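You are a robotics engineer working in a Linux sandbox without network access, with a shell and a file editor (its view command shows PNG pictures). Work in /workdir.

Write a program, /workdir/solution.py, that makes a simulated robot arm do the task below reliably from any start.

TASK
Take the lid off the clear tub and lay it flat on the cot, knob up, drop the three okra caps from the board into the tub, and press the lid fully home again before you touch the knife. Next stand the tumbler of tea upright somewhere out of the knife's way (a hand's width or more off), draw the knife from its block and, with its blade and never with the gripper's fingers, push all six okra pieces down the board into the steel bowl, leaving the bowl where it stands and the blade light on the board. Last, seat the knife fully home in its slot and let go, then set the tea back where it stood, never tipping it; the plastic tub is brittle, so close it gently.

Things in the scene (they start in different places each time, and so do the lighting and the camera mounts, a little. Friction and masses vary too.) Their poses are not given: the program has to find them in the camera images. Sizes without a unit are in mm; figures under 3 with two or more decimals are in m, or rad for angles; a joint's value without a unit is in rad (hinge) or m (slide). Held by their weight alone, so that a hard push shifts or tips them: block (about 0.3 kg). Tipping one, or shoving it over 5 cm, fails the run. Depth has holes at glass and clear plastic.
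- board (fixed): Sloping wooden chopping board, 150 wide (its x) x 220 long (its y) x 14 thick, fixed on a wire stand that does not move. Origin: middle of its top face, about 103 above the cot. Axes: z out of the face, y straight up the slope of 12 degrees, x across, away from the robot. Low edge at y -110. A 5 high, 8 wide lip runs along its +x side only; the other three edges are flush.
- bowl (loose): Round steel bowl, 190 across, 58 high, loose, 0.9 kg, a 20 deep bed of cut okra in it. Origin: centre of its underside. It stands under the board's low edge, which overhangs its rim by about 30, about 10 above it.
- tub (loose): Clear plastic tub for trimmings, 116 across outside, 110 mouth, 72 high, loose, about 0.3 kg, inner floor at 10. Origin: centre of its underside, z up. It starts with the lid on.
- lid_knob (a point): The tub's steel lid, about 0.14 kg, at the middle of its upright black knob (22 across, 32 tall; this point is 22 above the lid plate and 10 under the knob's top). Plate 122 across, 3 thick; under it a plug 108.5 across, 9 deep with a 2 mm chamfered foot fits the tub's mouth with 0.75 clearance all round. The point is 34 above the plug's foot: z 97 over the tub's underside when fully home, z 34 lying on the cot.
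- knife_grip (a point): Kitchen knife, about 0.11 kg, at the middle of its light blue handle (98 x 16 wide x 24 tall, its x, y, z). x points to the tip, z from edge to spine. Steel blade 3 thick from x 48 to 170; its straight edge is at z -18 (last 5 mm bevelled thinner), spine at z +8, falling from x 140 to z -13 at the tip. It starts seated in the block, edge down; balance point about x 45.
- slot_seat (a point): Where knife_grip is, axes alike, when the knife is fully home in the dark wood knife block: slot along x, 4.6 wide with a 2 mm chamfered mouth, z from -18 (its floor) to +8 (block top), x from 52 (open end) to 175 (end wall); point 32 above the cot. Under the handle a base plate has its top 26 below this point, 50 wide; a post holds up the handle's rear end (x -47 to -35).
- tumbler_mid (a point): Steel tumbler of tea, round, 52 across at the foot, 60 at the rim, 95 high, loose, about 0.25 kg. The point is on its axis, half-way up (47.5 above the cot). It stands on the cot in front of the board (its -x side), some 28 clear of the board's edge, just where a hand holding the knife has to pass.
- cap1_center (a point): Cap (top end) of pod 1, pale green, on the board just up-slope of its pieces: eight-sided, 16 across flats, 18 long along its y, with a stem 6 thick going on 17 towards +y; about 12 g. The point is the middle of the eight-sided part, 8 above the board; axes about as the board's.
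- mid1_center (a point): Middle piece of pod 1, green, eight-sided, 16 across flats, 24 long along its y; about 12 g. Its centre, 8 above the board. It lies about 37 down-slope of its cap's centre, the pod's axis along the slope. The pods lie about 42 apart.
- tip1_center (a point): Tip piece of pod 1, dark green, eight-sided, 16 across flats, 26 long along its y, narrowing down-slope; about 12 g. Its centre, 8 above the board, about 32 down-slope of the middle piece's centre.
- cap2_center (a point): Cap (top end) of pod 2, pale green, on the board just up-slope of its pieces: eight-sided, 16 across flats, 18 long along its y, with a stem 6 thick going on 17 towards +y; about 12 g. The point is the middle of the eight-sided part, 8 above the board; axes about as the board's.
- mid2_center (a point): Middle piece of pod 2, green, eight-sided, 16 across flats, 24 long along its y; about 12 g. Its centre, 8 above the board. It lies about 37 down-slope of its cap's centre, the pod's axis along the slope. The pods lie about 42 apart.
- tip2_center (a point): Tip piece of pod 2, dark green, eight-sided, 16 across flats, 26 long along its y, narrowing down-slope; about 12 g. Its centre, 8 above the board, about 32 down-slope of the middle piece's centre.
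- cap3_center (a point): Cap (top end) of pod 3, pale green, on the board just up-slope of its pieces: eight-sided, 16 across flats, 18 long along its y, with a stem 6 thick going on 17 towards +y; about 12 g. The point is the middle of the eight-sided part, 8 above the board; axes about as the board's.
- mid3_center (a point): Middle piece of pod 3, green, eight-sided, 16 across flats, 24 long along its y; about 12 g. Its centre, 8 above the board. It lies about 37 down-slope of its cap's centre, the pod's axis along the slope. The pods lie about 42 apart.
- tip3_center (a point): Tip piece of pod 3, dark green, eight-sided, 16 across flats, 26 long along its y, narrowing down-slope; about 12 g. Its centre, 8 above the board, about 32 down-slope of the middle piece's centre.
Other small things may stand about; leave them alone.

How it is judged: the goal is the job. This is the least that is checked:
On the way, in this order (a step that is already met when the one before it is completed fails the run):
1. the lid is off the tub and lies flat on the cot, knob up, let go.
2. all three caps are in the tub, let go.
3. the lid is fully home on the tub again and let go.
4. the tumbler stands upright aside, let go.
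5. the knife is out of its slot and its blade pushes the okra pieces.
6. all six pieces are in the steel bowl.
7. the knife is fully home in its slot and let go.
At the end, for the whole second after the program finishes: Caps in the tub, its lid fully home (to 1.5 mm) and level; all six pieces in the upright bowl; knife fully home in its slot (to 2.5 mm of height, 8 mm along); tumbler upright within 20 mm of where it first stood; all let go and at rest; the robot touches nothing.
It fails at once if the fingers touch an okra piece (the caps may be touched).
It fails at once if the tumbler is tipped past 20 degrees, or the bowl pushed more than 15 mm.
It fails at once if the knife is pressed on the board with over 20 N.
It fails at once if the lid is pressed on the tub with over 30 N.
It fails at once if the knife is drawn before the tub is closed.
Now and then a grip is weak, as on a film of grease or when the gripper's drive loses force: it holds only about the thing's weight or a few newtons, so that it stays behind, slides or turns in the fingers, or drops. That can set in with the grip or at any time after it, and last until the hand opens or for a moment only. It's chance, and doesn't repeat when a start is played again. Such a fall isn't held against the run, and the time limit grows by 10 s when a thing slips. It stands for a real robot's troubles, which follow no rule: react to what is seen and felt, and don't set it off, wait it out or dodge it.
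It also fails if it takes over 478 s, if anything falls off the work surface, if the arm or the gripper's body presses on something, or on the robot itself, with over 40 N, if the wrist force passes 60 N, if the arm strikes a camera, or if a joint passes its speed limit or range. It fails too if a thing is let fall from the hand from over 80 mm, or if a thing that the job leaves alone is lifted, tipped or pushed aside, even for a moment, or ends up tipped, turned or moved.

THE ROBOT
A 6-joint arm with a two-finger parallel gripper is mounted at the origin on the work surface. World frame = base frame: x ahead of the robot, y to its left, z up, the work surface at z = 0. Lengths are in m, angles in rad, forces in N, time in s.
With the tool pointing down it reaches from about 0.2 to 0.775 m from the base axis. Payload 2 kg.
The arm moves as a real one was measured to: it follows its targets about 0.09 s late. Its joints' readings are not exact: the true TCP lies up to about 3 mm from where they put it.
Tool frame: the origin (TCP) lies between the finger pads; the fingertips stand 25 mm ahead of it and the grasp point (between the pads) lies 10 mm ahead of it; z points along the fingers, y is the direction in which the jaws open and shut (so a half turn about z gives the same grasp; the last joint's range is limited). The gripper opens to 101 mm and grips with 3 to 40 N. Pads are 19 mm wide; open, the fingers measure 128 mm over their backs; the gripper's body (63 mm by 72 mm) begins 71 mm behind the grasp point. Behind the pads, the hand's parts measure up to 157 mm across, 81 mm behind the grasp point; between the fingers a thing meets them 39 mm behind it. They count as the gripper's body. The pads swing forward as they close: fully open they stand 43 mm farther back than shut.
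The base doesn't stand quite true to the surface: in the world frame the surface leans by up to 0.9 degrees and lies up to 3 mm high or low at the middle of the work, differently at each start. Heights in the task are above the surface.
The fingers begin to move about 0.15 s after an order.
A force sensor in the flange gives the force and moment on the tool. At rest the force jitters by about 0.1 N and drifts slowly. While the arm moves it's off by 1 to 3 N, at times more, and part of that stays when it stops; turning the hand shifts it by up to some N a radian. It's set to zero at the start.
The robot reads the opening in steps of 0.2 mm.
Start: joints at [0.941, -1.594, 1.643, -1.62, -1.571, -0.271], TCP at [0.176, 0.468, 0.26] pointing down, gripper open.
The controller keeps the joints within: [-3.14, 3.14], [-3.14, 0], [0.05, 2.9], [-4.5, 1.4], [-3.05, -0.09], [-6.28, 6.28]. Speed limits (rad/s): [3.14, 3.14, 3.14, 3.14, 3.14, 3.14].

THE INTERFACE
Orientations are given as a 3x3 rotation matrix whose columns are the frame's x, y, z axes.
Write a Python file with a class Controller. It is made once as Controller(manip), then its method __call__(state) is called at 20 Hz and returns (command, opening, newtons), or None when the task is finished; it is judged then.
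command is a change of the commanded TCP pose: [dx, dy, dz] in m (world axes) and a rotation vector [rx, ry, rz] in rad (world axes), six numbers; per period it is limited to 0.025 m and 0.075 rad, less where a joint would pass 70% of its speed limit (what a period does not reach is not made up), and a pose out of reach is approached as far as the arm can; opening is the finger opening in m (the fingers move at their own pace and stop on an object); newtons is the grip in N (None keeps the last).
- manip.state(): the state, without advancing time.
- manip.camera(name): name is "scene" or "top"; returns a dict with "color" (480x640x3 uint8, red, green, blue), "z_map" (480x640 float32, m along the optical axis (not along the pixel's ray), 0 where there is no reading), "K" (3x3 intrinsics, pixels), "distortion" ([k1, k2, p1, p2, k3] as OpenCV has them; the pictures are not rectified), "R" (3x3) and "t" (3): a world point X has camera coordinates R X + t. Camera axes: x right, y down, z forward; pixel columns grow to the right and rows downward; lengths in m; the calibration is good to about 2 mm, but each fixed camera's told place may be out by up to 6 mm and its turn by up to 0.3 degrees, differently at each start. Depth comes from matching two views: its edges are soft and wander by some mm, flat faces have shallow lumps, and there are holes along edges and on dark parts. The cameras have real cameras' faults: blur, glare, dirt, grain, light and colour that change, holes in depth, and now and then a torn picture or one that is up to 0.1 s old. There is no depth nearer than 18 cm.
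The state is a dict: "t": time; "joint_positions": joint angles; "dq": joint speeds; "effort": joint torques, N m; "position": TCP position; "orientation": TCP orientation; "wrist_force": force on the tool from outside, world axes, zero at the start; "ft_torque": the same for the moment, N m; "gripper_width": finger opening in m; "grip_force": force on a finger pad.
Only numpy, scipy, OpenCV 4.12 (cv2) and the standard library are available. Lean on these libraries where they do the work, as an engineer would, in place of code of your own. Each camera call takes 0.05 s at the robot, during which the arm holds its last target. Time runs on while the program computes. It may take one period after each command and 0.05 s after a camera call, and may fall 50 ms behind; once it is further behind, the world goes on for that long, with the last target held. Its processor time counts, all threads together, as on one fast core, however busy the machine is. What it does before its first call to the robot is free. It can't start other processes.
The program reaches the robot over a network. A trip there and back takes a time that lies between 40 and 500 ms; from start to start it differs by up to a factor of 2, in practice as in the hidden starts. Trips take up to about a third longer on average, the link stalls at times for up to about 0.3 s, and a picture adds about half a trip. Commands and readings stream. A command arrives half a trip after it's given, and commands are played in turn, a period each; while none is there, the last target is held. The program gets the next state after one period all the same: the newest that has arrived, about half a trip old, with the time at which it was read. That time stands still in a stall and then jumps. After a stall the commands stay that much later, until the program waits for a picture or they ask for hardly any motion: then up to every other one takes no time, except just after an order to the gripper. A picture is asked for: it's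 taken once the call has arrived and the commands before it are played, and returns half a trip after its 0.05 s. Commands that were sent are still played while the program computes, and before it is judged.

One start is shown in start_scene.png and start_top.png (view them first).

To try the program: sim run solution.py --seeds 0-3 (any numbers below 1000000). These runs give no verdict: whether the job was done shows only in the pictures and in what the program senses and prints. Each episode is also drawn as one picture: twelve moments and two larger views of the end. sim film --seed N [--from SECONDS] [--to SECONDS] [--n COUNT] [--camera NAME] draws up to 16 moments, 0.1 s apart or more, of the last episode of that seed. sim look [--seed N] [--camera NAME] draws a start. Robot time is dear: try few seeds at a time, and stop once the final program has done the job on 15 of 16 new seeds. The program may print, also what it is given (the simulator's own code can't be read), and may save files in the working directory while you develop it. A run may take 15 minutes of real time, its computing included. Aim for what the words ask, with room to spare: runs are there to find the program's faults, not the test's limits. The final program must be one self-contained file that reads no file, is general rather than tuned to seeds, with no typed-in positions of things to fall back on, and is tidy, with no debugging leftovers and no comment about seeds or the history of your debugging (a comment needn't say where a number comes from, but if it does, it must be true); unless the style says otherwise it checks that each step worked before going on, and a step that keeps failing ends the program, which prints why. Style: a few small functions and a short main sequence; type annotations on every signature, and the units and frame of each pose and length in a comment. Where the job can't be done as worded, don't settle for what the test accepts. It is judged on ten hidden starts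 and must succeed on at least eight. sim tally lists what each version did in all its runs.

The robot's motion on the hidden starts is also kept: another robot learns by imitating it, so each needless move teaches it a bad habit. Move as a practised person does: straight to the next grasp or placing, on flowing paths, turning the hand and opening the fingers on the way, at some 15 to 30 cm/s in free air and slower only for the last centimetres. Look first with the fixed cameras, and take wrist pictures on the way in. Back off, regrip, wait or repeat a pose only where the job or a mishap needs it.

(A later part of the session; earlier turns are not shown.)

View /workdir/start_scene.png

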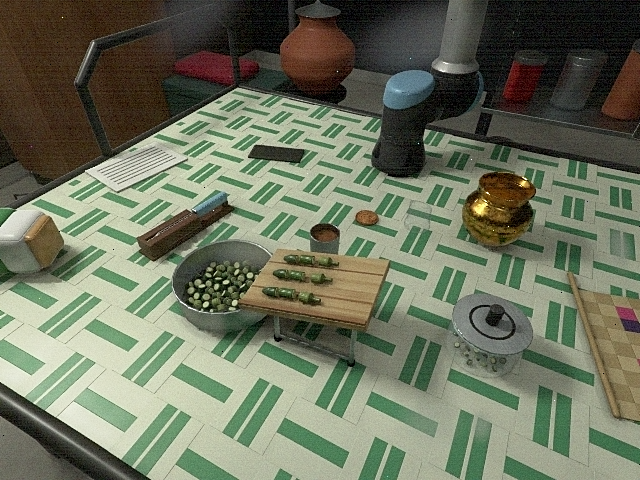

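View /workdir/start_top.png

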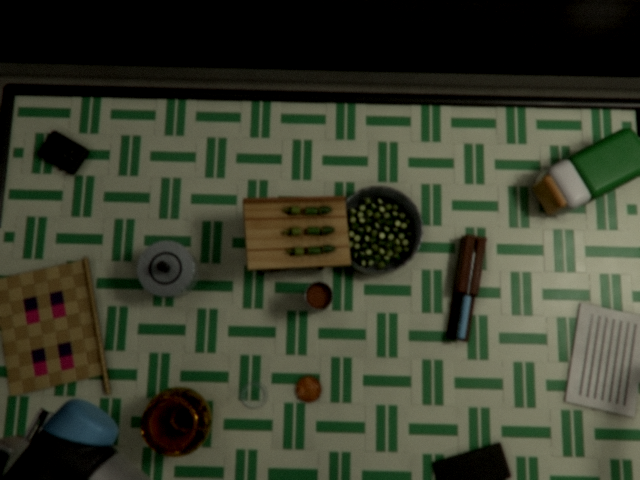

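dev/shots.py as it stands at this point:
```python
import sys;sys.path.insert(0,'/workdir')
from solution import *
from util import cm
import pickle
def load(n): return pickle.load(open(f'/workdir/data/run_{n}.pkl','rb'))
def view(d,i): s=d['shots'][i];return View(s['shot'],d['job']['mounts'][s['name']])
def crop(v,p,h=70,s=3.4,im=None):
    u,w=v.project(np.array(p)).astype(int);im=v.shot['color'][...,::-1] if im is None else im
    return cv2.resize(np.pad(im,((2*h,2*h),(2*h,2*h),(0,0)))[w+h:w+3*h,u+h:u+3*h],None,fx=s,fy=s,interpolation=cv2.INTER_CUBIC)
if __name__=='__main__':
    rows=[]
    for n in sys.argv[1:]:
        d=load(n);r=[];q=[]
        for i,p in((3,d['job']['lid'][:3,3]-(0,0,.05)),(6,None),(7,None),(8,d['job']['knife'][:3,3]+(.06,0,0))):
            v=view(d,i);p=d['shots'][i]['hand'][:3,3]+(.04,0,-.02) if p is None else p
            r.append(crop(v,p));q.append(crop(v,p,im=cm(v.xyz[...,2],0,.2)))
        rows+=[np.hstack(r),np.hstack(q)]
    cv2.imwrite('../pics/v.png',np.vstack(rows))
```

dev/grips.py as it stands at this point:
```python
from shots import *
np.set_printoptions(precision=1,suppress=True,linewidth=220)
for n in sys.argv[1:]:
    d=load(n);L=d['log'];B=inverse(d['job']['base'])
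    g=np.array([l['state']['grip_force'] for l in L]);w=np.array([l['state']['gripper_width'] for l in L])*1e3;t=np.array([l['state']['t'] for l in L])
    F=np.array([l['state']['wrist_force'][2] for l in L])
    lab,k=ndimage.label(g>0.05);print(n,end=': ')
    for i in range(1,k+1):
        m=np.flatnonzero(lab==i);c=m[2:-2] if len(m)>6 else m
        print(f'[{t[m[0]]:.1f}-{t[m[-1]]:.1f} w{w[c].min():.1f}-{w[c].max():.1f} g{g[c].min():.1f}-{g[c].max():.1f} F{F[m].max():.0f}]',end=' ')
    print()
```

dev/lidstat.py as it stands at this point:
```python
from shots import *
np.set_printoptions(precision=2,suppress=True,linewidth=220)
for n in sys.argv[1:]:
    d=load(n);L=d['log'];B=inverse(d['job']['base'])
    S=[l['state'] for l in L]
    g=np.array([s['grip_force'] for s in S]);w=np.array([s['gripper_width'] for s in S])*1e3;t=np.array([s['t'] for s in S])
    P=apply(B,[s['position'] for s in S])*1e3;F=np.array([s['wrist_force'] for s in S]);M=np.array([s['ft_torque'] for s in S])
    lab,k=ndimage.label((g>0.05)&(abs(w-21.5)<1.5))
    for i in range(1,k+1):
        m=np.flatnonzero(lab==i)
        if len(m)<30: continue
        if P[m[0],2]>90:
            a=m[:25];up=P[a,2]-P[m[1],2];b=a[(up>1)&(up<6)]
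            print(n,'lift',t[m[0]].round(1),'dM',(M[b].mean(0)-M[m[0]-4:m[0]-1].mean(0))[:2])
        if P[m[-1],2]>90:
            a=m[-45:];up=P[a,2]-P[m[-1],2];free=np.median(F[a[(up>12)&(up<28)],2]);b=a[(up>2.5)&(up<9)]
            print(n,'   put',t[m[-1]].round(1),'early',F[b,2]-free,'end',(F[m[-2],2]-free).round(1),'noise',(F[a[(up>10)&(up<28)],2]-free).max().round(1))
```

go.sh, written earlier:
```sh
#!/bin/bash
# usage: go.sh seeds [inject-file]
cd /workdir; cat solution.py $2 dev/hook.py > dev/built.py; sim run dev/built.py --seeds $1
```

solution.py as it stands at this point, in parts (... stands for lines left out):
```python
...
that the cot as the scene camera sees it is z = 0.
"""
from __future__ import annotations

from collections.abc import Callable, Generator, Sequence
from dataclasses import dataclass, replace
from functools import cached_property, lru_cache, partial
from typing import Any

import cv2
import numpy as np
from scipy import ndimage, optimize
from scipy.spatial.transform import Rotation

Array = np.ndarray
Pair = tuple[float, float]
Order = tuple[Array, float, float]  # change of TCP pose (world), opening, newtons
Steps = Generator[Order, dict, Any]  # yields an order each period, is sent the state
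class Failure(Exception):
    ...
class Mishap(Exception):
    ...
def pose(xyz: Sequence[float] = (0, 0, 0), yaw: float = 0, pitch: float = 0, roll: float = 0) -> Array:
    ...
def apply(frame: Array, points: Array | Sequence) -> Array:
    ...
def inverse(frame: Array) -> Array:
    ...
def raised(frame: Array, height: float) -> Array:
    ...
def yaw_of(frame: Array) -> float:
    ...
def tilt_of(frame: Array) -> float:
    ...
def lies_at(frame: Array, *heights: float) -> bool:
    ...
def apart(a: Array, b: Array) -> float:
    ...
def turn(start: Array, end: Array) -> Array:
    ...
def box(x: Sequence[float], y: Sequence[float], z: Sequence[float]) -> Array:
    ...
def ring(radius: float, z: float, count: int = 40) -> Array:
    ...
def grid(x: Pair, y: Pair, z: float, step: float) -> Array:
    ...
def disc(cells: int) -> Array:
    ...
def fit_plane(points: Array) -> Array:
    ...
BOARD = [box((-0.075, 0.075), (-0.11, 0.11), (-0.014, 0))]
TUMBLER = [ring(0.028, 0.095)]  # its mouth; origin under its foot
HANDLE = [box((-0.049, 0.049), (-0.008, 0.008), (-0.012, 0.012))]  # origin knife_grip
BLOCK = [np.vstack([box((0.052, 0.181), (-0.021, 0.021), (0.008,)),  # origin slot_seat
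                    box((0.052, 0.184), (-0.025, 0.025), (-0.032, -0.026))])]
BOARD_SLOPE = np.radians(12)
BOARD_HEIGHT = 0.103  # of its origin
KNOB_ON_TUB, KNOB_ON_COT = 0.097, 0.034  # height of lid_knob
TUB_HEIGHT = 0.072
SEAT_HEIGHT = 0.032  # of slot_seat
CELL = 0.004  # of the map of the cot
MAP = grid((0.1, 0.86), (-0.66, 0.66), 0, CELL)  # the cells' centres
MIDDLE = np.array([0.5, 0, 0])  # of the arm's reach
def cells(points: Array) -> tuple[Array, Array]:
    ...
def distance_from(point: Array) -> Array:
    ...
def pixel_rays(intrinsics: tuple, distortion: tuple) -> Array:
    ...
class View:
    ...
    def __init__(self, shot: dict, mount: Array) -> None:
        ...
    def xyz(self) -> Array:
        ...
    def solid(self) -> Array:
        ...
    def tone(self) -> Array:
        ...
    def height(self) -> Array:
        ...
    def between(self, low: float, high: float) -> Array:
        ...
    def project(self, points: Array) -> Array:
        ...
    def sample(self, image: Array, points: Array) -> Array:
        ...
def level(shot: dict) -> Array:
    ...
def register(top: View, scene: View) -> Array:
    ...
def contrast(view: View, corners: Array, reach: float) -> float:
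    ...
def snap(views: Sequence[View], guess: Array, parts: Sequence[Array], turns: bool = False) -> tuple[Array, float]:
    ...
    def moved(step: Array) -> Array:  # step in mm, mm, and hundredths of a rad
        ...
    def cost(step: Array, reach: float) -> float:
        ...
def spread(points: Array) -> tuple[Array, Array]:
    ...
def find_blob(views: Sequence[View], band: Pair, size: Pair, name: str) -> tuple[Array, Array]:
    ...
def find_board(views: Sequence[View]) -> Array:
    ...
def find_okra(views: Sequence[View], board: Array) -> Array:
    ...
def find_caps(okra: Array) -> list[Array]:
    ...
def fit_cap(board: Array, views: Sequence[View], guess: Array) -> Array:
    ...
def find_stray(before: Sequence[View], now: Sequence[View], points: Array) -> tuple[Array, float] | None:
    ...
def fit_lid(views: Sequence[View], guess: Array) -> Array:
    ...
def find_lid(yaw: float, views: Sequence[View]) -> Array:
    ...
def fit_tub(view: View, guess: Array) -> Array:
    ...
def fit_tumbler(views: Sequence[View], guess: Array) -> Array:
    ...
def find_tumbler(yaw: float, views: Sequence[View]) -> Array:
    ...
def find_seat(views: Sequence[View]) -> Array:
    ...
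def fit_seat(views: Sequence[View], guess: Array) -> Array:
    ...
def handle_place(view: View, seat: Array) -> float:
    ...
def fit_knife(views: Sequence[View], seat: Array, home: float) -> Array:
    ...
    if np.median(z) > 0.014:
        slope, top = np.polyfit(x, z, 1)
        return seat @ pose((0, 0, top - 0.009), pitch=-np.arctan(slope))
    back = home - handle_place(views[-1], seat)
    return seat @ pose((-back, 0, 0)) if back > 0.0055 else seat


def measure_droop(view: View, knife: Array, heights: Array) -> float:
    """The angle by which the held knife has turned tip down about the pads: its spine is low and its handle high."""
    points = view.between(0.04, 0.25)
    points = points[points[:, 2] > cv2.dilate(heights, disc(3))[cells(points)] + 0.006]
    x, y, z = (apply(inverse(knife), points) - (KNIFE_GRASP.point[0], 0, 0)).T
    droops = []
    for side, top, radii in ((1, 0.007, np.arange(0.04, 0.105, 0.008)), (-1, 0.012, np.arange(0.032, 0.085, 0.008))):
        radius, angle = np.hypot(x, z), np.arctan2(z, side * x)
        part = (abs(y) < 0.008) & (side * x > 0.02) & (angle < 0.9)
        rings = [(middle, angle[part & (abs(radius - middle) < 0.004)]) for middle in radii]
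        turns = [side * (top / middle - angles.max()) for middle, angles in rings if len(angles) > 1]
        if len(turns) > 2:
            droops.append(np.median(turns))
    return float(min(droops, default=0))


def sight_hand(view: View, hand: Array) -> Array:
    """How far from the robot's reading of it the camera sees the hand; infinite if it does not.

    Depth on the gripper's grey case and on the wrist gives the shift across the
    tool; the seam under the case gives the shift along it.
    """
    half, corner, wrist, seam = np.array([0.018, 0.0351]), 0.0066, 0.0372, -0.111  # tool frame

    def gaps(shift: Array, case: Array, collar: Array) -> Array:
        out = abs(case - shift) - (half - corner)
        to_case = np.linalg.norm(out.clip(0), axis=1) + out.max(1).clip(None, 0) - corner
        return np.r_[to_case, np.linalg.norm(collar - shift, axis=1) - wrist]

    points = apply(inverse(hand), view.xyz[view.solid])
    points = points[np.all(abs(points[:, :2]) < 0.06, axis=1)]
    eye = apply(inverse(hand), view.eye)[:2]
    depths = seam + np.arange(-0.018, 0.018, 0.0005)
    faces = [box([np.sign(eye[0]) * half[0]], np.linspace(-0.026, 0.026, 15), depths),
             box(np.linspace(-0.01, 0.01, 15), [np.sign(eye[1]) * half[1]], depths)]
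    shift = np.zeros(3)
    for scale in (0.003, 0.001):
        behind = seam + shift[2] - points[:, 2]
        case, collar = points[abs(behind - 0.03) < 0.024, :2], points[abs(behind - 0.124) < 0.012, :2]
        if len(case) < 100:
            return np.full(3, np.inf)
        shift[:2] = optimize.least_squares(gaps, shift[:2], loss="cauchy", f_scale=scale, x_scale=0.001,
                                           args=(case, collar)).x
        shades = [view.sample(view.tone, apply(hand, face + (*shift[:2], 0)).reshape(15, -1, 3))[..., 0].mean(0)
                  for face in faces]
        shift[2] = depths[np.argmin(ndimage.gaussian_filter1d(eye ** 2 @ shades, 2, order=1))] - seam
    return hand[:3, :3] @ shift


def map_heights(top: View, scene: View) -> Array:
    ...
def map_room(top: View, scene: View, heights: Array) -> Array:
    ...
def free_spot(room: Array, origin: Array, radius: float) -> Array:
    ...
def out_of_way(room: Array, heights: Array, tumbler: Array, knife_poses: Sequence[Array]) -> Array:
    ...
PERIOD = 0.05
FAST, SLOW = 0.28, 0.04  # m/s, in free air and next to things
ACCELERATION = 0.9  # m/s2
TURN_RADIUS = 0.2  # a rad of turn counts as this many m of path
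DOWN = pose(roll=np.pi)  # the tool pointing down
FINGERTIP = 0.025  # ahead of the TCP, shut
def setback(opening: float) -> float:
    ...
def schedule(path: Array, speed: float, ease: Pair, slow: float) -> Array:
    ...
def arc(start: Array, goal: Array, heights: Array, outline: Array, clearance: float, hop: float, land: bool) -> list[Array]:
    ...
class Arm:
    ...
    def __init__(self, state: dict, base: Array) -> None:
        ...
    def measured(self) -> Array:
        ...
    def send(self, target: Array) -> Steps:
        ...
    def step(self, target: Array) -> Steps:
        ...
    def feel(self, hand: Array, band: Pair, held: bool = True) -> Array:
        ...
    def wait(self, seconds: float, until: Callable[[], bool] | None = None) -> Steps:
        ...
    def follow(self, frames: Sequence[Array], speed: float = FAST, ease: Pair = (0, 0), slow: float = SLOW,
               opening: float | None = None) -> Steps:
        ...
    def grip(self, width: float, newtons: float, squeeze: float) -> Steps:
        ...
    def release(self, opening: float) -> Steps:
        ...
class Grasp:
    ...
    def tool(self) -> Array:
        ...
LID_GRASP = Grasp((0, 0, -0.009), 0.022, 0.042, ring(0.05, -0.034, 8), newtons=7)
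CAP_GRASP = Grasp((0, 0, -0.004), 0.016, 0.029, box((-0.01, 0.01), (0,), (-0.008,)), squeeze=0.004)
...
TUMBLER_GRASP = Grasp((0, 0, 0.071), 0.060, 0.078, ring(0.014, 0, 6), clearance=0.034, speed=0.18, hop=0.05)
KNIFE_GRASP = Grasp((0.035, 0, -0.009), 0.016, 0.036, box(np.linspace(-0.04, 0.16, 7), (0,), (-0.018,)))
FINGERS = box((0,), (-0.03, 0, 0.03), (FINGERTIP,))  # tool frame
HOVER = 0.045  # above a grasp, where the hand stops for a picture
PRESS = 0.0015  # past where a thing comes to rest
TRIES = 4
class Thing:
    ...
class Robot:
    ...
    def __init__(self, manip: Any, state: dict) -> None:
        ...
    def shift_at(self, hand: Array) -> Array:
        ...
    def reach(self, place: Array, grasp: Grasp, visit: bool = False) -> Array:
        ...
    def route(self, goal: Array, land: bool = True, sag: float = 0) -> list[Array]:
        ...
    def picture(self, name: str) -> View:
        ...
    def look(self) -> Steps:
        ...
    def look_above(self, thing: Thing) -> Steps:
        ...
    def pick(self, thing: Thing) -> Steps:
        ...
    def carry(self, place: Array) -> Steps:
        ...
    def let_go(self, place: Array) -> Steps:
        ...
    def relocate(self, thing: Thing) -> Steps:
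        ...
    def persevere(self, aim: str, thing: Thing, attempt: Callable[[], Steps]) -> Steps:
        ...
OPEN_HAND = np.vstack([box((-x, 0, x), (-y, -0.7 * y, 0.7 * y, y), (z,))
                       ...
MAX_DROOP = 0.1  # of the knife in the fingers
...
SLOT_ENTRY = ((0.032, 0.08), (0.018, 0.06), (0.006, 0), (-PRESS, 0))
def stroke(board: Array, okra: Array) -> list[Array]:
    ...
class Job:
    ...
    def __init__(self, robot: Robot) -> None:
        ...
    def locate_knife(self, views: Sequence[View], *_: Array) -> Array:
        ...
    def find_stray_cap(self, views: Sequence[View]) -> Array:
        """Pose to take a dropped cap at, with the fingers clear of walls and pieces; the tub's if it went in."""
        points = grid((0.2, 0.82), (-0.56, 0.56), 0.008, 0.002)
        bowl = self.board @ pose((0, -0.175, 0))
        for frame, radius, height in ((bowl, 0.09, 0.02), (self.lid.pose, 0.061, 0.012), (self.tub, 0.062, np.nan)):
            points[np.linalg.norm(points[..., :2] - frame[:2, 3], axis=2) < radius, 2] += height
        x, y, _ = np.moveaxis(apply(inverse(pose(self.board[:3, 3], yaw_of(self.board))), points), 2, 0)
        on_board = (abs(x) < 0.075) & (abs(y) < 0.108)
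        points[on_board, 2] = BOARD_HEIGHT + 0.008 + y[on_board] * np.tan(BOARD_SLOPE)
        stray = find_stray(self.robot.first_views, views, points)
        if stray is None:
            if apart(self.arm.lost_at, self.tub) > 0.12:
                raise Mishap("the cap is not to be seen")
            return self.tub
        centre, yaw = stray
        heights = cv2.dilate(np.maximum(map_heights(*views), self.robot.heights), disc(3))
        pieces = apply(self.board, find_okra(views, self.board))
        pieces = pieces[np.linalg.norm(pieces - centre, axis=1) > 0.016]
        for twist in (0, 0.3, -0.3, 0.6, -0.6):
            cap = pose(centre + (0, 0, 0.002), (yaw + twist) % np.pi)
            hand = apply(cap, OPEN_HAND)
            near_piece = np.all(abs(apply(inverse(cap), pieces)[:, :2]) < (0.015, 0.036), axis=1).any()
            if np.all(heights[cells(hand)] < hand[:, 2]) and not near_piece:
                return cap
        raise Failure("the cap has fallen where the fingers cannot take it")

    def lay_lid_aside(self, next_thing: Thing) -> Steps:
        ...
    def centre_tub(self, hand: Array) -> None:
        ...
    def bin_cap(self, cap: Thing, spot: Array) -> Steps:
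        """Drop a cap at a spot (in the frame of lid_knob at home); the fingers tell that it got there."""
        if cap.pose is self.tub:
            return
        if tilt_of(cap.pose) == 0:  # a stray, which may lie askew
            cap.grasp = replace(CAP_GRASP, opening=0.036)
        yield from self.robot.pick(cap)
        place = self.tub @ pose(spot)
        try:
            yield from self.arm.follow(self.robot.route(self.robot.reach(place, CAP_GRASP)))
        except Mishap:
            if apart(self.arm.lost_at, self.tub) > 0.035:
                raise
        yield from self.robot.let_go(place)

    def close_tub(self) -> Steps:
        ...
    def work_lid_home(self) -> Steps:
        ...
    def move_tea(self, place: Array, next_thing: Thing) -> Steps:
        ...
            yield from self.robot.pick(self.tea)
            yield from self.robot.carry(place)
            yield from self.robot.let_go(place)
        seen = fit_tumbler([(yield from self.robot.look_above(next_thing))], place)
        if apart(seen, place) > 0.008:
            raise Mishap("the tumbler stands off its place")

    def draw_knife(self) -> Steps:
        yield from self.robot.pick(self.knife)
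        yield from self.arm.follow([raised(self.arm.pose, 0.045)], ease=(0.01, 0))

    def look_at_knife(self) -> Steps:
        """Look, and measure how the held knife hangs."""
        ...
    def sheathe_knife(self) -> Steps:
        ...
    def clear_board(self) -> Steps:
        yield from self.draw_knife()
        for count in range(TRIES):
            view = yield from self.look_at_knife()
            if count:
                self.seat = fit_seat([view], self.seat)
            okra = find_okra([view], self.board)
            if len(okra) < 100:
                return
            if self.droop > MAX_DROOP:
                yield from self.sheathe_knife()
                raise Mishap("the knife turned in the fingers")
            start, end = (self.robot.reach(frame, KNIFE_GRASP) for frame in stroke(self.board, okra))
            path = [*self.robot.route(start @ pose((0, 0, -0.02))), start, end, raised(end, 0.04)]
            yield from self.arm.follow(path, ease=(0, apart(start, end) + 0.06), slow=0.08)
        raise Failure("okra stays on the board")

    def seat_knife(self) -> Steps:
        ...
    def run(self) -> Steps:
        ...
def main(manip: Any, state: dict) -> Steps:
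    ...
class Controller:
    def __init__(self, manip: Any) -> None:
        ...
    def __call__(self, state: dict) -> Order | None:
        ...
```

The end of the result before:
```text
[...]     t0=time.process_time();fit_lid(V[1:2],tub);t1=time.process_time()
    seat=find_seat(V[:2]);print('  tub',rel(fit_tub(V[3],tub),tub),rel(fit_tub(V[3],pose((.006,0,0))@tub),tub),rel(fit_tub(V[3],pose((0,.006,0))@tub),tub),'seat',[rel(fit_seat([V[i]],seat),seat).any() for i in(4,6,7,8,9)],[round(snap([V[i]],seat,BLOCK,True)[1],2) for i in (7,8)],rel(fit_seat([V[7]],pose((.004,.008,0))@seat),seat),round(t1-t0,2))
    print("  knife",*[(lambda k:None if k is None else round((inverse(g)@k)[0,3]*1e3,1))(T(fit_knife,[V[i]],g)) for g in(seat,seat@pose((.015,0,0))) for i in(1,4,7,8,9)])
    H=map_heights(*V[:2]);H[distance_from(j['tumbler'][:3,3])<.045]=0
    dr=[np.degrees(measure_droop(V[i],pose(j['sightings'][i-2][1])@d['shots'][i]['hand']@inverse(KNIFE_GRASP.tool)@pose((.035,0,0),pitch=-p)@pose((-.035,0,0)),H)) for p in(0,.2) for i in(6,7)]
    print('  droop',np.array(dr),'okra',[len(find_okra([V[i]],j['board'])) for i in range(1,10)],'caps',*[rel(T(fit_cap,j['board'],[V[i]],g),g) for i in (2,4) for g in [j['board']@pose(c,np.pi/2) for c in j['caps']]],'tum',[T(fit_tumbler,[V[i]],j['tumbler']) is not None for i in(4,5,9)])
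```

```bash
cd /workdir/dev; cat > t13.py <<'EOF'
from shots import *
np.set_printoptions(precision=1,suppress=True,linewidth=220)
for n,idx in (('3009',(10,11)),('4705',(6,8,9)),*[(n,(6,7)) for n in '9786 0549 1777 3672 7526 1741'.split()]):
    d=load(n);H=map_heights(view(d,0),view(d,1));H[distance_from(find_tumbler(0,[view(d,0),view(d,1)])[:3,3])<.045]=0
    for i in idx:
        v=view(d,i);h=d['shots'][i]['hand'];k=pose(sight_hand(v,h))@h@inverse(KNIFE_GRASP.tool)
        print(n,i,np.degrees([measure_droop(v,k@pose((.035,0,0),pitch=-p)@pose((-.035,0,0)),H) for p in np.radians([0,8,15,30])]))
EOF
python3 t13.py
```

```text
3009 10 [-1.3  6.7 13.7 28.7]
3009 11 [-0.2  7.8 14.8 29.8]
4705 6 [  1.6   9.6  16.6 -47. ]
4705 8 [  2.3  10.3  17.3 -47.3]
4705 9 [ 2.3 10.3 17.3 32.3]
9786 6 [ 0.1  8.1 15.1 30.1]
9786 7 [-0.4  7.6 14.6 29.6]
0549 6 [11. 19. 26. 41.]
0549 7 [-10.2  -2.2   4.8  19.8]
1777 6 [-0.8  7.2 14.2 29.2]
1777 7 [-1.4  6.6 13.6 28.6]
3672 6 [ 0.9  8.9 15.9 30.9]
3672 7 [-0.1  7.9 14.9 29.9]
7526 6 [ 1.1  9.1 16.1 30.6]
7526 7 [-6.7  1.3  8.3 23.3]
1741 6 [ 0.7  8.7 15.7 30. ]
1741 7 [-0.6  7.4 14.4 29.4]
```

```bash
cd /workdir; python3 - <<'EOF'
s=open('solution.py').read()
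a=s.index("def measure_droop(");b=s.index("def sight_hand(")
s=s[:a]+'''def measure_droop(view: View, knife: Array, heights: Array) -> float:
    """The angle by which the held knife has turned tip down about the pads.

    It is read along the blade's spine, or along the top of the handle where the blade is seen edge on.
    """
    eye = apply(inverse(knife), view.eye)
    side, top, length = (1, 0.005, 0.105) if abs(eye[1]) > 0.25 * np.linalg.norm(eye) else (-1, 0.012, 0.085)
    points = view.between(0.04, 0.25)
    points = points[points[:, 2] > cv2.dilate(heights, disc(3))[cells(points)] + 0.006]
    x, y, z = (apply(inverse(knife), points) - (KNIFE_GRASP.point[0], 0, 0)).T
    radius, angle = np.hypot(x, z), np.arctan2(z, side * x)
    part = (abs(y) < 0.008) & (angle < 0.9) & (angle > -1.2)
    rings = [(middle, angle[part & (abs(radius - middle) < 0.004)]) for middle in np.arange(0.036, length, 0.008)]
    droops = [side * (top / middle - angles.max()) for middle, angles in rings if len(angles) > 1]
    return float(np.median(droops)) if len(droops) > 2 else 0.0


'''+s[b:]
open('solution.py','w').write(s)
EOF
cd dev; sed -i 's/        print(n,i,np/        e=apply(inverse(k),v.eye);print(n,i,round(e[1]\/np.linalg.norm(e),2),np/' t13.py; python3 t13.py
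```

```text
3009 10 0.62 [ 3.1 11.1 18.1 33.1]
3009 11 0.6 [ 0.4  8.4 15.4 29.9]
4705 6 0.0 [ 1.8  9.8 16.8 31.8]
4705 8 0.0 [ 1.3  9.3 16.3 31. ]
4705 9 0.44 [ 0.7  8.7 15.7 30.7]
9786 6 0.5 [ 0.4  8.4 15.4 30.4]
9786 7 0.62 [ 0.5  8.5 15.5 30.5]
0549 6 0.42 [10.3 18.3 25.3 40.3]
0549 7 0.54 [ 1.2  9.2 16.2 31.2]
1777 6 0.48 [-0.4  7.6 14.6 29.1]
1777 7 0.6 [ 0.1  8.1 15.1 29. ]
3672 6 0.42 [-0.2  7.8 14.8 29.8]
3672 7 0.55 [ 0.   8.  15.  29.4]
7526 6 0.45 [-0.9  7.1 14.1 28.1]
7526 7 0.57 [-0.8  7.2 14.2 28.9]
1741 6 0.39 [-0.8  7.2 14.2 28.6]
1741 7 0.52 [-0.5  7.5 14.5 29.5]
```

```bash
cd /workdir && dev/go.sh 0-1 dev/injA.py; cd dev; python3 grips.py 3009 4705; python3 lidstat.py 3009 4705; sim tally | tail -3
```

```text
seed 0: ran (118.27 s, 2.08 s of it while the program computed)
  peaks (forces smoothed over 0.04 s; joint_speed as a share of its limit): {'wrist_N': 14.24, 'joint_speed': 0.32}
  printed:
    inject lay_lid_aside 4.9 [0.501 0.344 0.107]
    Trying to lay the lid aside: it slipped from the fingers
    inject lay_lid_aside 11.0 [0.471 0.238 0.145]
    Trying to lay the lid aside: it slipped from the fingers
    inject bin_cap 21.6 [0.573 0.056 0.13 ]
    Trying to drop a cap into the tub: it slipped from the fingers
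    inject bin_cap 27.4 [0.537 0.212 0.179]
    Trying to drop a cap into the tub: it slipped from the fingers
    inject bin_cap 42.3 [0.584 0.108 0.189]
    Trying to drop a cap into the tub: it slipped from the fingers
    inject bin_cap 57.6 [0.539 0.278 0.158]
    inject move_tea 68.8 [0.476 0.038 0.081]
    Trying to stand the tea aside: it slipped from the fingers
    inject move_tea 74.9 [0.437 0.092 0.126]
    Trying to stand the tea aside: it slipped from the fingers
    inject clear_board 91.9 [ 0.442 -0.32   0.045]
    Trying to clear the board: it slipped from the fingers
    Done: every step was checked.
    run_3009
seed 1: ran (70.73 s, 1.13 s of it while the program computed)
  peaks (forces smoothed over 0.04 s; joint_speed as a share of its limit): {'wrist_N': 2.88, 'joint_speed': 0.34}
  printed:
    inject lay_lid_aside 7.3 [ 0.537 -0.354  0.117]
    Trying to lay the lid aside: it slipped from the fingers
    inject lay_lid_aside 13.8 [ 0.459 -0.275  0.143]
    Trying to lay the lid aside: it slipped from the fingers
    inject bin_cap 26.7 [0.562 0.084 0.137]
    Trying to drop a cap into the tub: it slipped from the fingers
    Trying to drop a cap into the tub: it slipped from the fingers
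    inject bin_cap 42.4 [0.592 0.029 0.2  ]
    Trying to drop a cap into the tub: it slipped from the fingers
    inject bin_cap 60.8 [ 0.596 -0.152  0.192]
    Trying to drop a cap into the tub: it slipped from the fingers
    Stopped: the cap has fallen where the fingers cannot take it
    run_4705
seed 0 drawn, picture: /workdir/pics/film_34_0.png
seed 1 drawn, picture: /workdir/pics/film_34_1.png
2 run
3009: [4.9-5.3 w21.4-21.4 g8.8-8.8 F8] [10.1-11.4 w21.4-21.4 g8.9-9.2 F8] [21.6-22.1 w15.6-15.6 g8.5-8.5 F6] [26.4-28.0 w15.6-15.6 g8.3-8.5 F6] [36.9-38.9 w15.3-15.3 g8.9-9.1 F9] [41.6-42.7 w15.6-15.6 g8.6-8.7 F6] [51.2-53.5 w15.3-15.3 g9.1-9.2 F4] [56.2-58.0 w15.3-15.3 g8.2-8.3 F4] [61.1-64.5 w21.4-21.4 g8.5-9.8 F13] [68.8-69.2 w60.0-60.0 g8.4-8.4 F3] [74.1-75.3 w60.0-60.0 g8.3-9.9 F4] [84.5-87.3 w60.0-60.0 g8.5-10.3 F14] [91.9-92.3 w15.6-15.6 g11.6-11.6 F6] [97.2-107.1 w15.6-15.8 g10.2-11.1 F13] [111.8-115.1 w60.0-60.0 g8.5-10.2 F13] 
4705: [7.3-7.8 w21.4-21.4 g8.7-8.8 F8] [13.0-14.3 w21.4-21.4 g8.6-8.9 F2] [26.7-27.2 w15.3-15.8 g2.2-8.4 F3] [31.9-32.6 w15.3-16.0 g0.6-8.4 F1] [35.9-38.8 w15.3-15.3 g8.3-8.4 F3] [41.8-42.9 w15.3-15.3 g8.3-8.4 F3] [53.6-56.4 w15.6-15.6 g8.3-8.6 F3] [59.5-61.3 w15.3-15.3 g8.5-8.6 F2] 
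3009    put 64.5 early [-0.82 -1.07 -0.98] end 13.5 noise 0.5
version 8, dev/built.py: 2 runs, on seeds 0-1; peak wrist force 16 N, highest fall 28 mm, largest shift of a thing to be left alone 1 mm
version 9, dev/built.py: 2 runs, on seeds 0-1; peak wrist force 14 N, highest fall 123 mm, largest shift of a thing to be left alone 0 mm
The program as it stands hasn't run.
```

View /workdir/pics/film_34_0.png

View /workdir/pics/film_34_1.png

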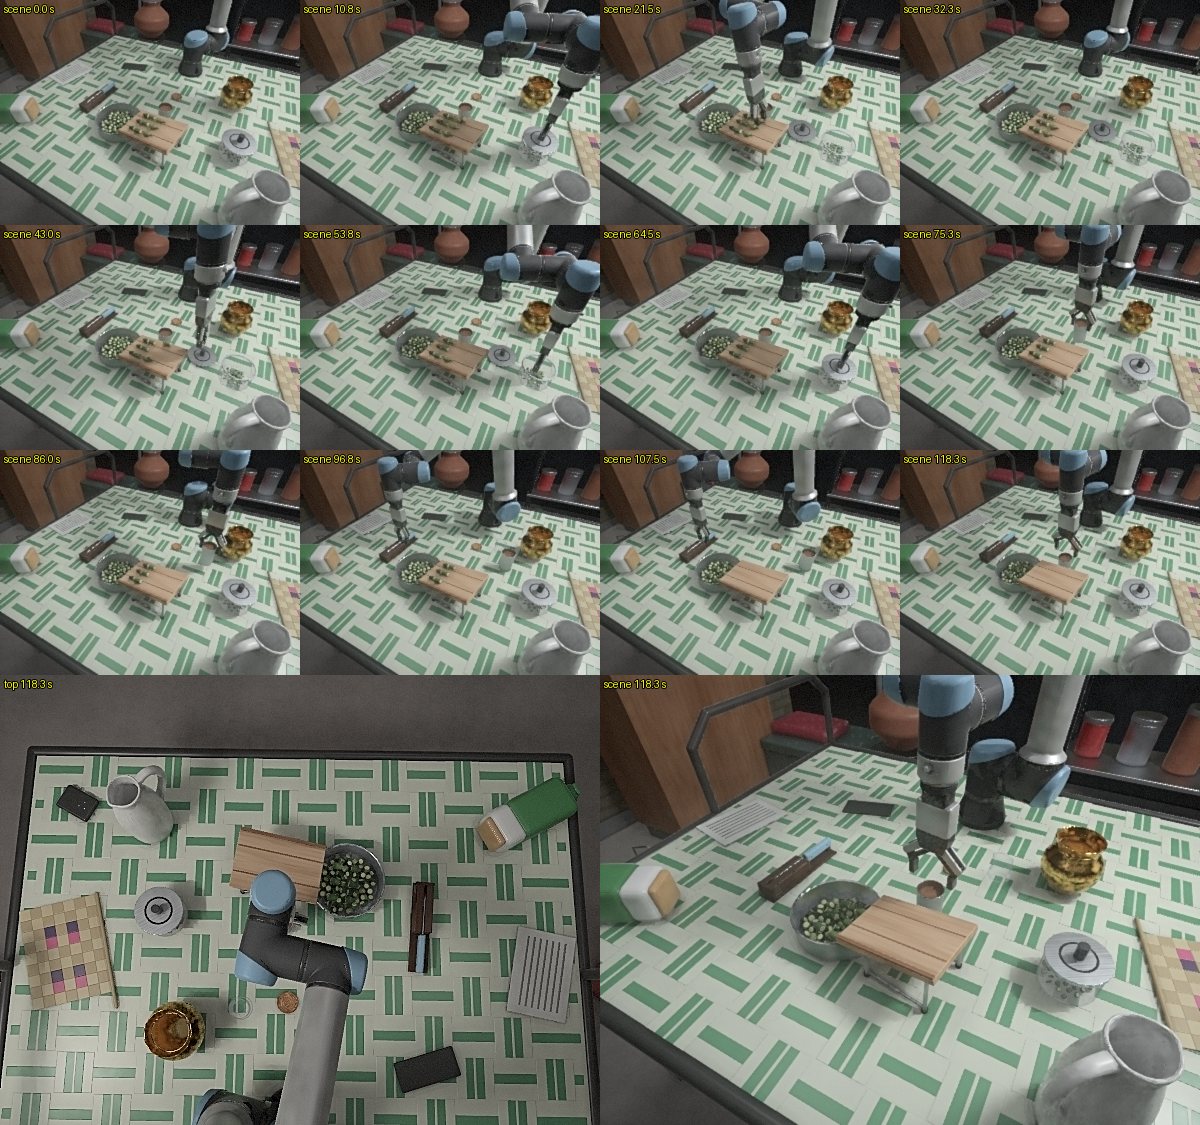

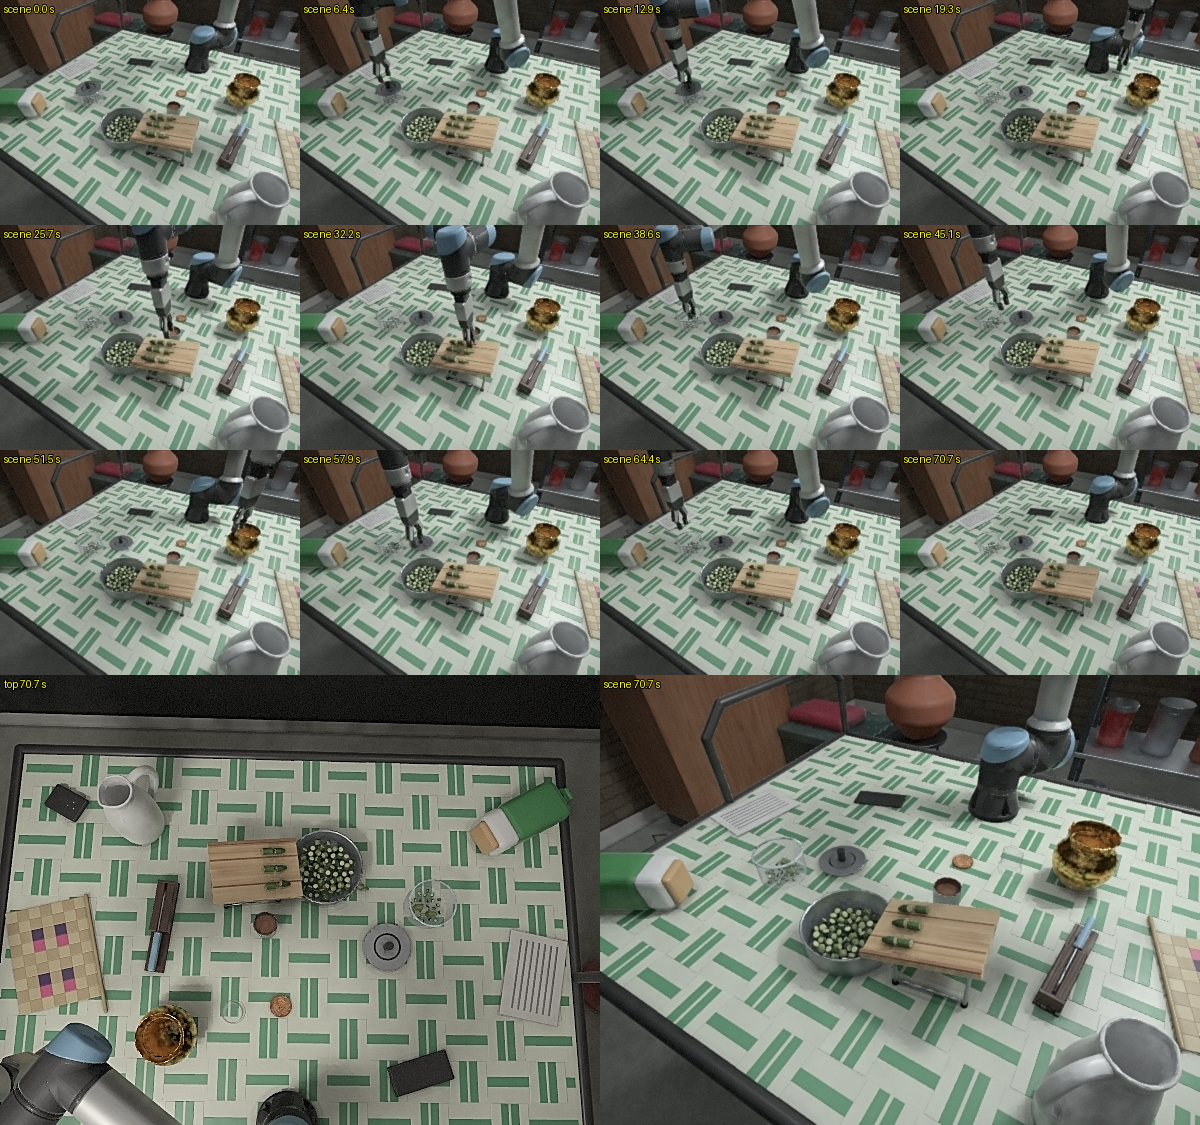

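```bash
cd /workdir/dev; cat > t14.py <<'EOF'
from shots import *
import solution as S
np.set_printoptions(precision=1,suppress=True,linewidth=220)
tiles=[]
for n in sys.argv[1:]:
    d=load(n)
    class M:
        def camera(s,nm): return d['shots'][0 if nm=='top' else 1]['shot']
    j=Job(Robot(M(),d['log'][0]['state']))
    j.lid.pose=d['job']['things'][3] if d['job']['things'][3][2,3]<.05 else j.lid.pose
    for i,s in enumerate(d['shots']):
        if s['name']!='top' or i==0: continue
        l=min(d['log'],key=lambda l:abs(l['state']['t']-s['t']))
        if not any('bin_cap' in w for w in max([l for l in d['log'] if l['state']['t']<s['t'] and not any('relocate' in w for w in l['where'])],key=lambda l:l['state']['t'])['where']): continue
        V=[view(d,i),view(d,i+1)];fs=S.find_stray;got=[]
        def spy(*a): r=fs(*a);got.append(r);return r
        S.find_stray=spy
        try: p=j.find_stray_cap(V);r=(p[:3,3]*1e3,np.degrees(yaw_of(p)),np.degrees(tilt_of(p)))
        except Exception as e: r=e
        S.find_stray=fs;c,y=got[0];print(n,i,c*1e3,np.degrees(y),r)
        col=[]
        for v in V:
            im=v.shot['color'][...,::-1];im=np.clip(im*(120/im.mean()),0,255).astype(np.uint8);col.append(crop(v,c,40,4,im))
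        H=np.maximum(map_heights(*V),j.robot.heights);a,b=cells(c);col.append(cv2.resize(cm(H[a-20:a+20,b-20:b+20][::-1,::-1],0,.1),(320,320),interpolation=0))
        tiles.append(np.vstack(col))
cv2.imwrite('../pics/v.png',np.hstack(tiles))
EOF
python3 t14.py 3009 4705
```

View /workdir/pics/v.png

```text
3009 10 [587.1 267.5   8. ] 100.30938378368506 (array([587.1, 267.5,  10. ]), np.float64(100.30938378368506), np.float64(0.0))
3009 13 [556.3  79.9 116.7] 75.87043373857928 (array([556.3,  79.9, 118.7]), np.float64(75.87043373857928), np.float64(0.0))
4705 11 [586.8 -18.6  89.5] -135.98089973179174 (array([586.8, -18.6,  91.5]), np.float64(61.20783412213294), np.float64(0.0))
4705 14 [ 590.8 -184.7    8. ] 81.0733672286072 the cap has fallen where the fingers cannot take it
```

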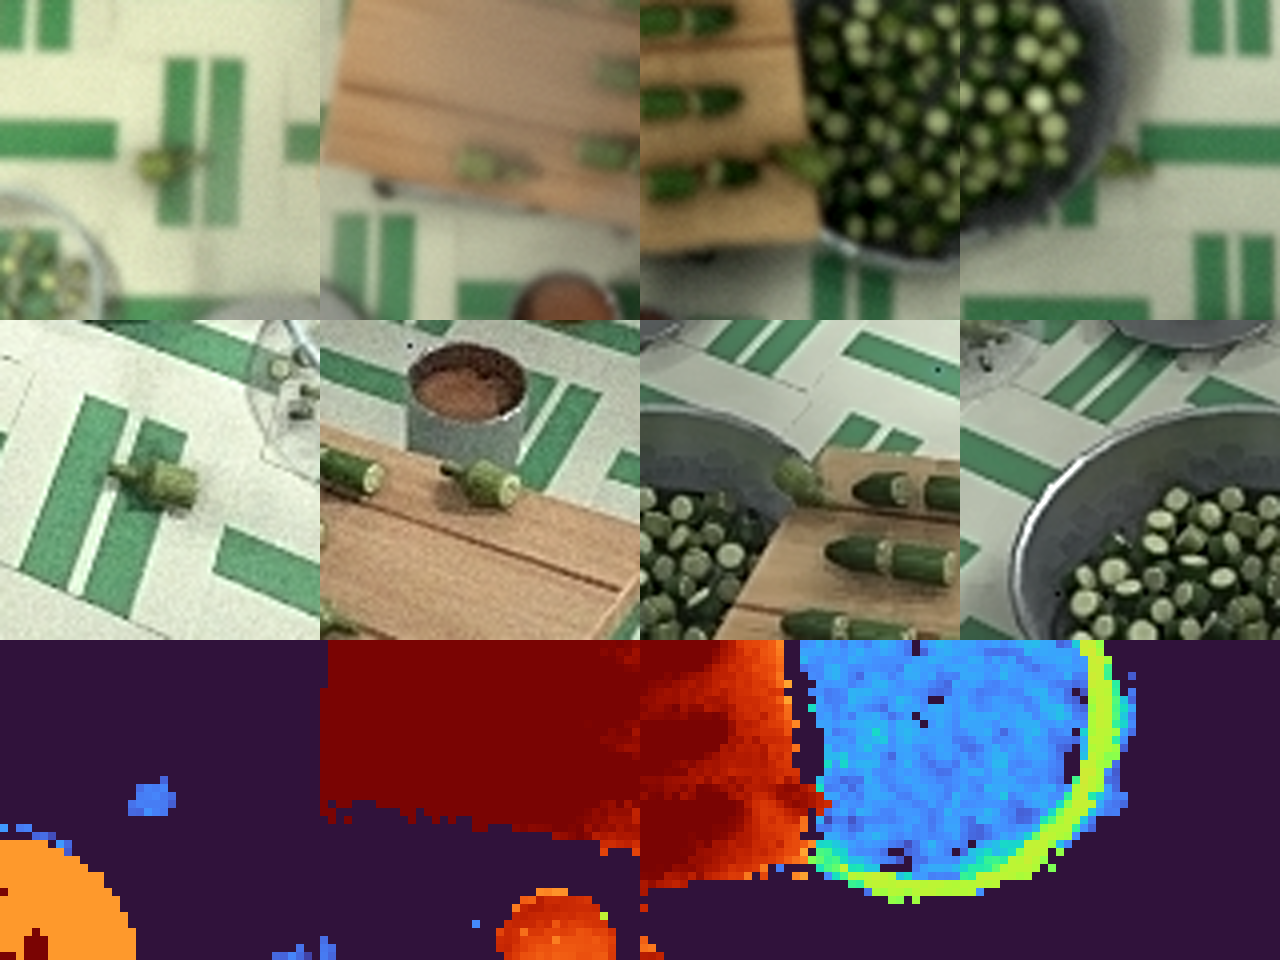

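```bash
cd /workdir; python3 - <<'EOF'
s=open('solution.py').read()
def rep(a,b):
    global s
    assert s.count(a)==1,(s.count(a),a); s=s.replace(a,b)
rep('''        for twist in (0, 0.3, -0.3, 0.6, -0.6):
            cap = pose(centre + (0, 0, 0.002), (yaw + twist) % np.pi)
''','''        for lean, twist in product((0, 0.3, -0.3, 0.55, -0.55), (0, 0.3, -0.3, 0.6, -0.6)):
            cap = pose(centre + (0, 0, 0.002 + 0.004 * abs(lean)), (yaw + twist) % np.pi, lean)
''')
rep("from typing import Any","from itertools import product\nfrom typing import Any")
rep("if tilt_of(cap.pose) == 0:  # a stray","if not np.allclose(cap.pose[:, 2], self.board[:, 2]):  # a stray")
open('solution.py','w').write(s)
EOF
cd dev; python3 t14.py 3009 4705
cat inj.py > injB.py; cat >> injB.py <<'EOF'
PLAN = {('bin_cap',1):(.15,5), ('move_tea',2):(.09,6)}
_INJ=INJECT; _b=dict(off=False,weak=None)
def INJECT(c, job, state, r):
    names = [w.split(':')[0] for w in c.where()]
    if job.tub[1,3]<0 and not _b.get('p'):
        _b['p']=1; PLAN.clear(); PLAN.update({('bin_cap',1):(.14,5),('bin_cap',4):(.235,5)})
    if 'close_tub' in names and 'pick' in names and not _b['off']:
        _b['off']=True; job.tub=pose((-.0025,0,0) if job.tub[1,3]>0 else (0,.003,0))@job.tub; print('offset')
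    if _b['weak'] is None and job.arm.holding and (('draw_knife' in names and job.arm.pose[2,3]>.06) if job.tub[1,3]<0 else ('clear_board' in names and job.arm.pose[2,3]>.12)):
        _b['weak']=24; print('weak',round(state['t'],1))
    if _b['weak']:
        _b['weak']-=1; return r[0], 0.01597, 3
    return _INJ(c,job,state,r)
EOF
cd ..; dev/go.sh 0-1 dev/injB.py; cd dev; python3 grips.py 3009 4705; python3 lidstat.py 3009 4705
```

```text
3009 10 [587.1 267.5   8. ] 100.30938378368506 (array([587.1, 267.5,  10. ]), np.float64(100.30938378368506), np.float64(0.0))
3009 13 [556.3  79.9 116.7] 75.87043373857928 (array([556.3,  79.9, 118.7]), np.float64(75.87043373857928), np.float64(0.0))
4705 11 [586.8 -18.6  89.5] -135.98089973179174 (array([586.8, -18.6,  91.5]), np.float64(61.20783412213294), np.float64(0.0))
4705 14 [ 590.8 -184.7    8. ] 81.0733672286072 (array([ 590.8, -184.7,   12.2]), np.float64(63.8846333746825), np.float64(31.51267873219528))
seed 0: ran (59.85 s, 0.92 s of it while the program computed)
  peaks (forces smoothed over 0.04 s; joint_speed as a share of its limit): {'wrist_N': 14.99, 'joint_speed': 0.24}
  printed:
    inject bin_cap 12.2 [0.537 0.212 0.179]
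    offset
    weak 45.9
    Trying to clear the board: it slipped from the fingers
    Trying to clear the board: the knife is not in its block
    Trying to clear the board: the knife is not in its block
    Trying to clear the board: the knife is not in its block
    Stopped: could not clear the board in 4 tries
    run_3009
seed 1: ran (109.21 s, 1.56 s of it while the program computed)
  peaks (forces smoothed over 0.04 s; joint_speed as a share of its limit): {'wrist_N': 16.59, 'joint_speed': 0.4}
  printed:
    Trying to lay the lid aside: it slipped from the fingers
    inject bin_cap 20.1 [ 0.553 -0.065  0.196]
    Trying to drop a cap into the tub: it slipped from the fingers
    inject bin_cap 45.5 [ 0.599 -0.138  0.194]
    Trying to drop a cap into the tub: it slipped from the fingers
    offset
    weak 81.5
    Trying to clear the board: it slipped from the fingers
    Done: every step was checked.
    run_4705
seed 0 drawn, picture: /workdir/pics/film_36_0.png
seed 1 drawn, picture: /workdir/pics/film_36_1.png
2 run
3009: [4.8-8.0 w21.4-21.4 g8.5-9.8 F14] [11.2-12.6 w15.6-15.6 g8.2-8.4 F4] [16.2-18.7 w15.6-15.6 g8.3-8.4 F6] [21.4-24.0 w15.3-15.3 g8.3-8.4 F7] [26.1-31.8 w21.4-22.4 g5.2-11.0 F14] [36.1-39.4 w60.0-60.0 g8.5-10.4 F14] [44.0-46.4 w15.6-15.8 g4.3-11.8 F6] 
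4705: [7.3-8.1 w21.4-21.4 g8.5-8.7 F2] [12.0-15.2 w21.4-21.4 g8.4-9.6 F15] [19.2-20.6 w15.3-15.3 g8.6-8.8 F3] [32.3-35.0 w15.3-15.3 g9.3-9.4 F2] [38.0-41.1 w15.3-15.3 g8.5-8.6 F2] [44.3-46.0 w15.3-15.6 g6.5-8.6 F2] [58.4-60.8 w15.6-17.0 g6.1-6.7 F2] [62.9-68.6 w21.4-21.6 g7.8-9.6 F15] [73.3-76.7 w59.3-59.3 g8.7-10.1 F11] [81.2-82.2 w15.6-16.0 g1.7-10.9 F3] [87.9-98.5 w15.6-15.8 g10.2-11.1 F15] [102.9-106.2 w59.3-59.3 g8.5-9.8 F13] 
3009 lift 4.8 dM [-0.05 -0.33]
numpy/_core/fromnumeric.py:3860: RuntimeWarning: Mean of empty slice.
  return _methods._mean(a, axis=axis, dtype=dtype,
numpy/_core/_methods.py:144: RuntimeWarning: invalid value encountered in scalar divide
  ret = ret.dtype.type(ret / rcount)
Traceback (most recent call last):
  File "/workdir/dev/lidstat.py", line 17, in <module>
    print(n,'   put',t[m[-1]].round(1),'early',F[b,2]-free,'end',(F[m[-2],2]-free).round(1),'noise',(F[a[(up>10)&(up<28)],2]-free).max().round(1))
                                                                                                    ~~~~~~~~~~~~~~~~~~~~~~~~~~~~~~~~~~^^
ValueError: zero-size array to reduction operation maximum which has no identity
```

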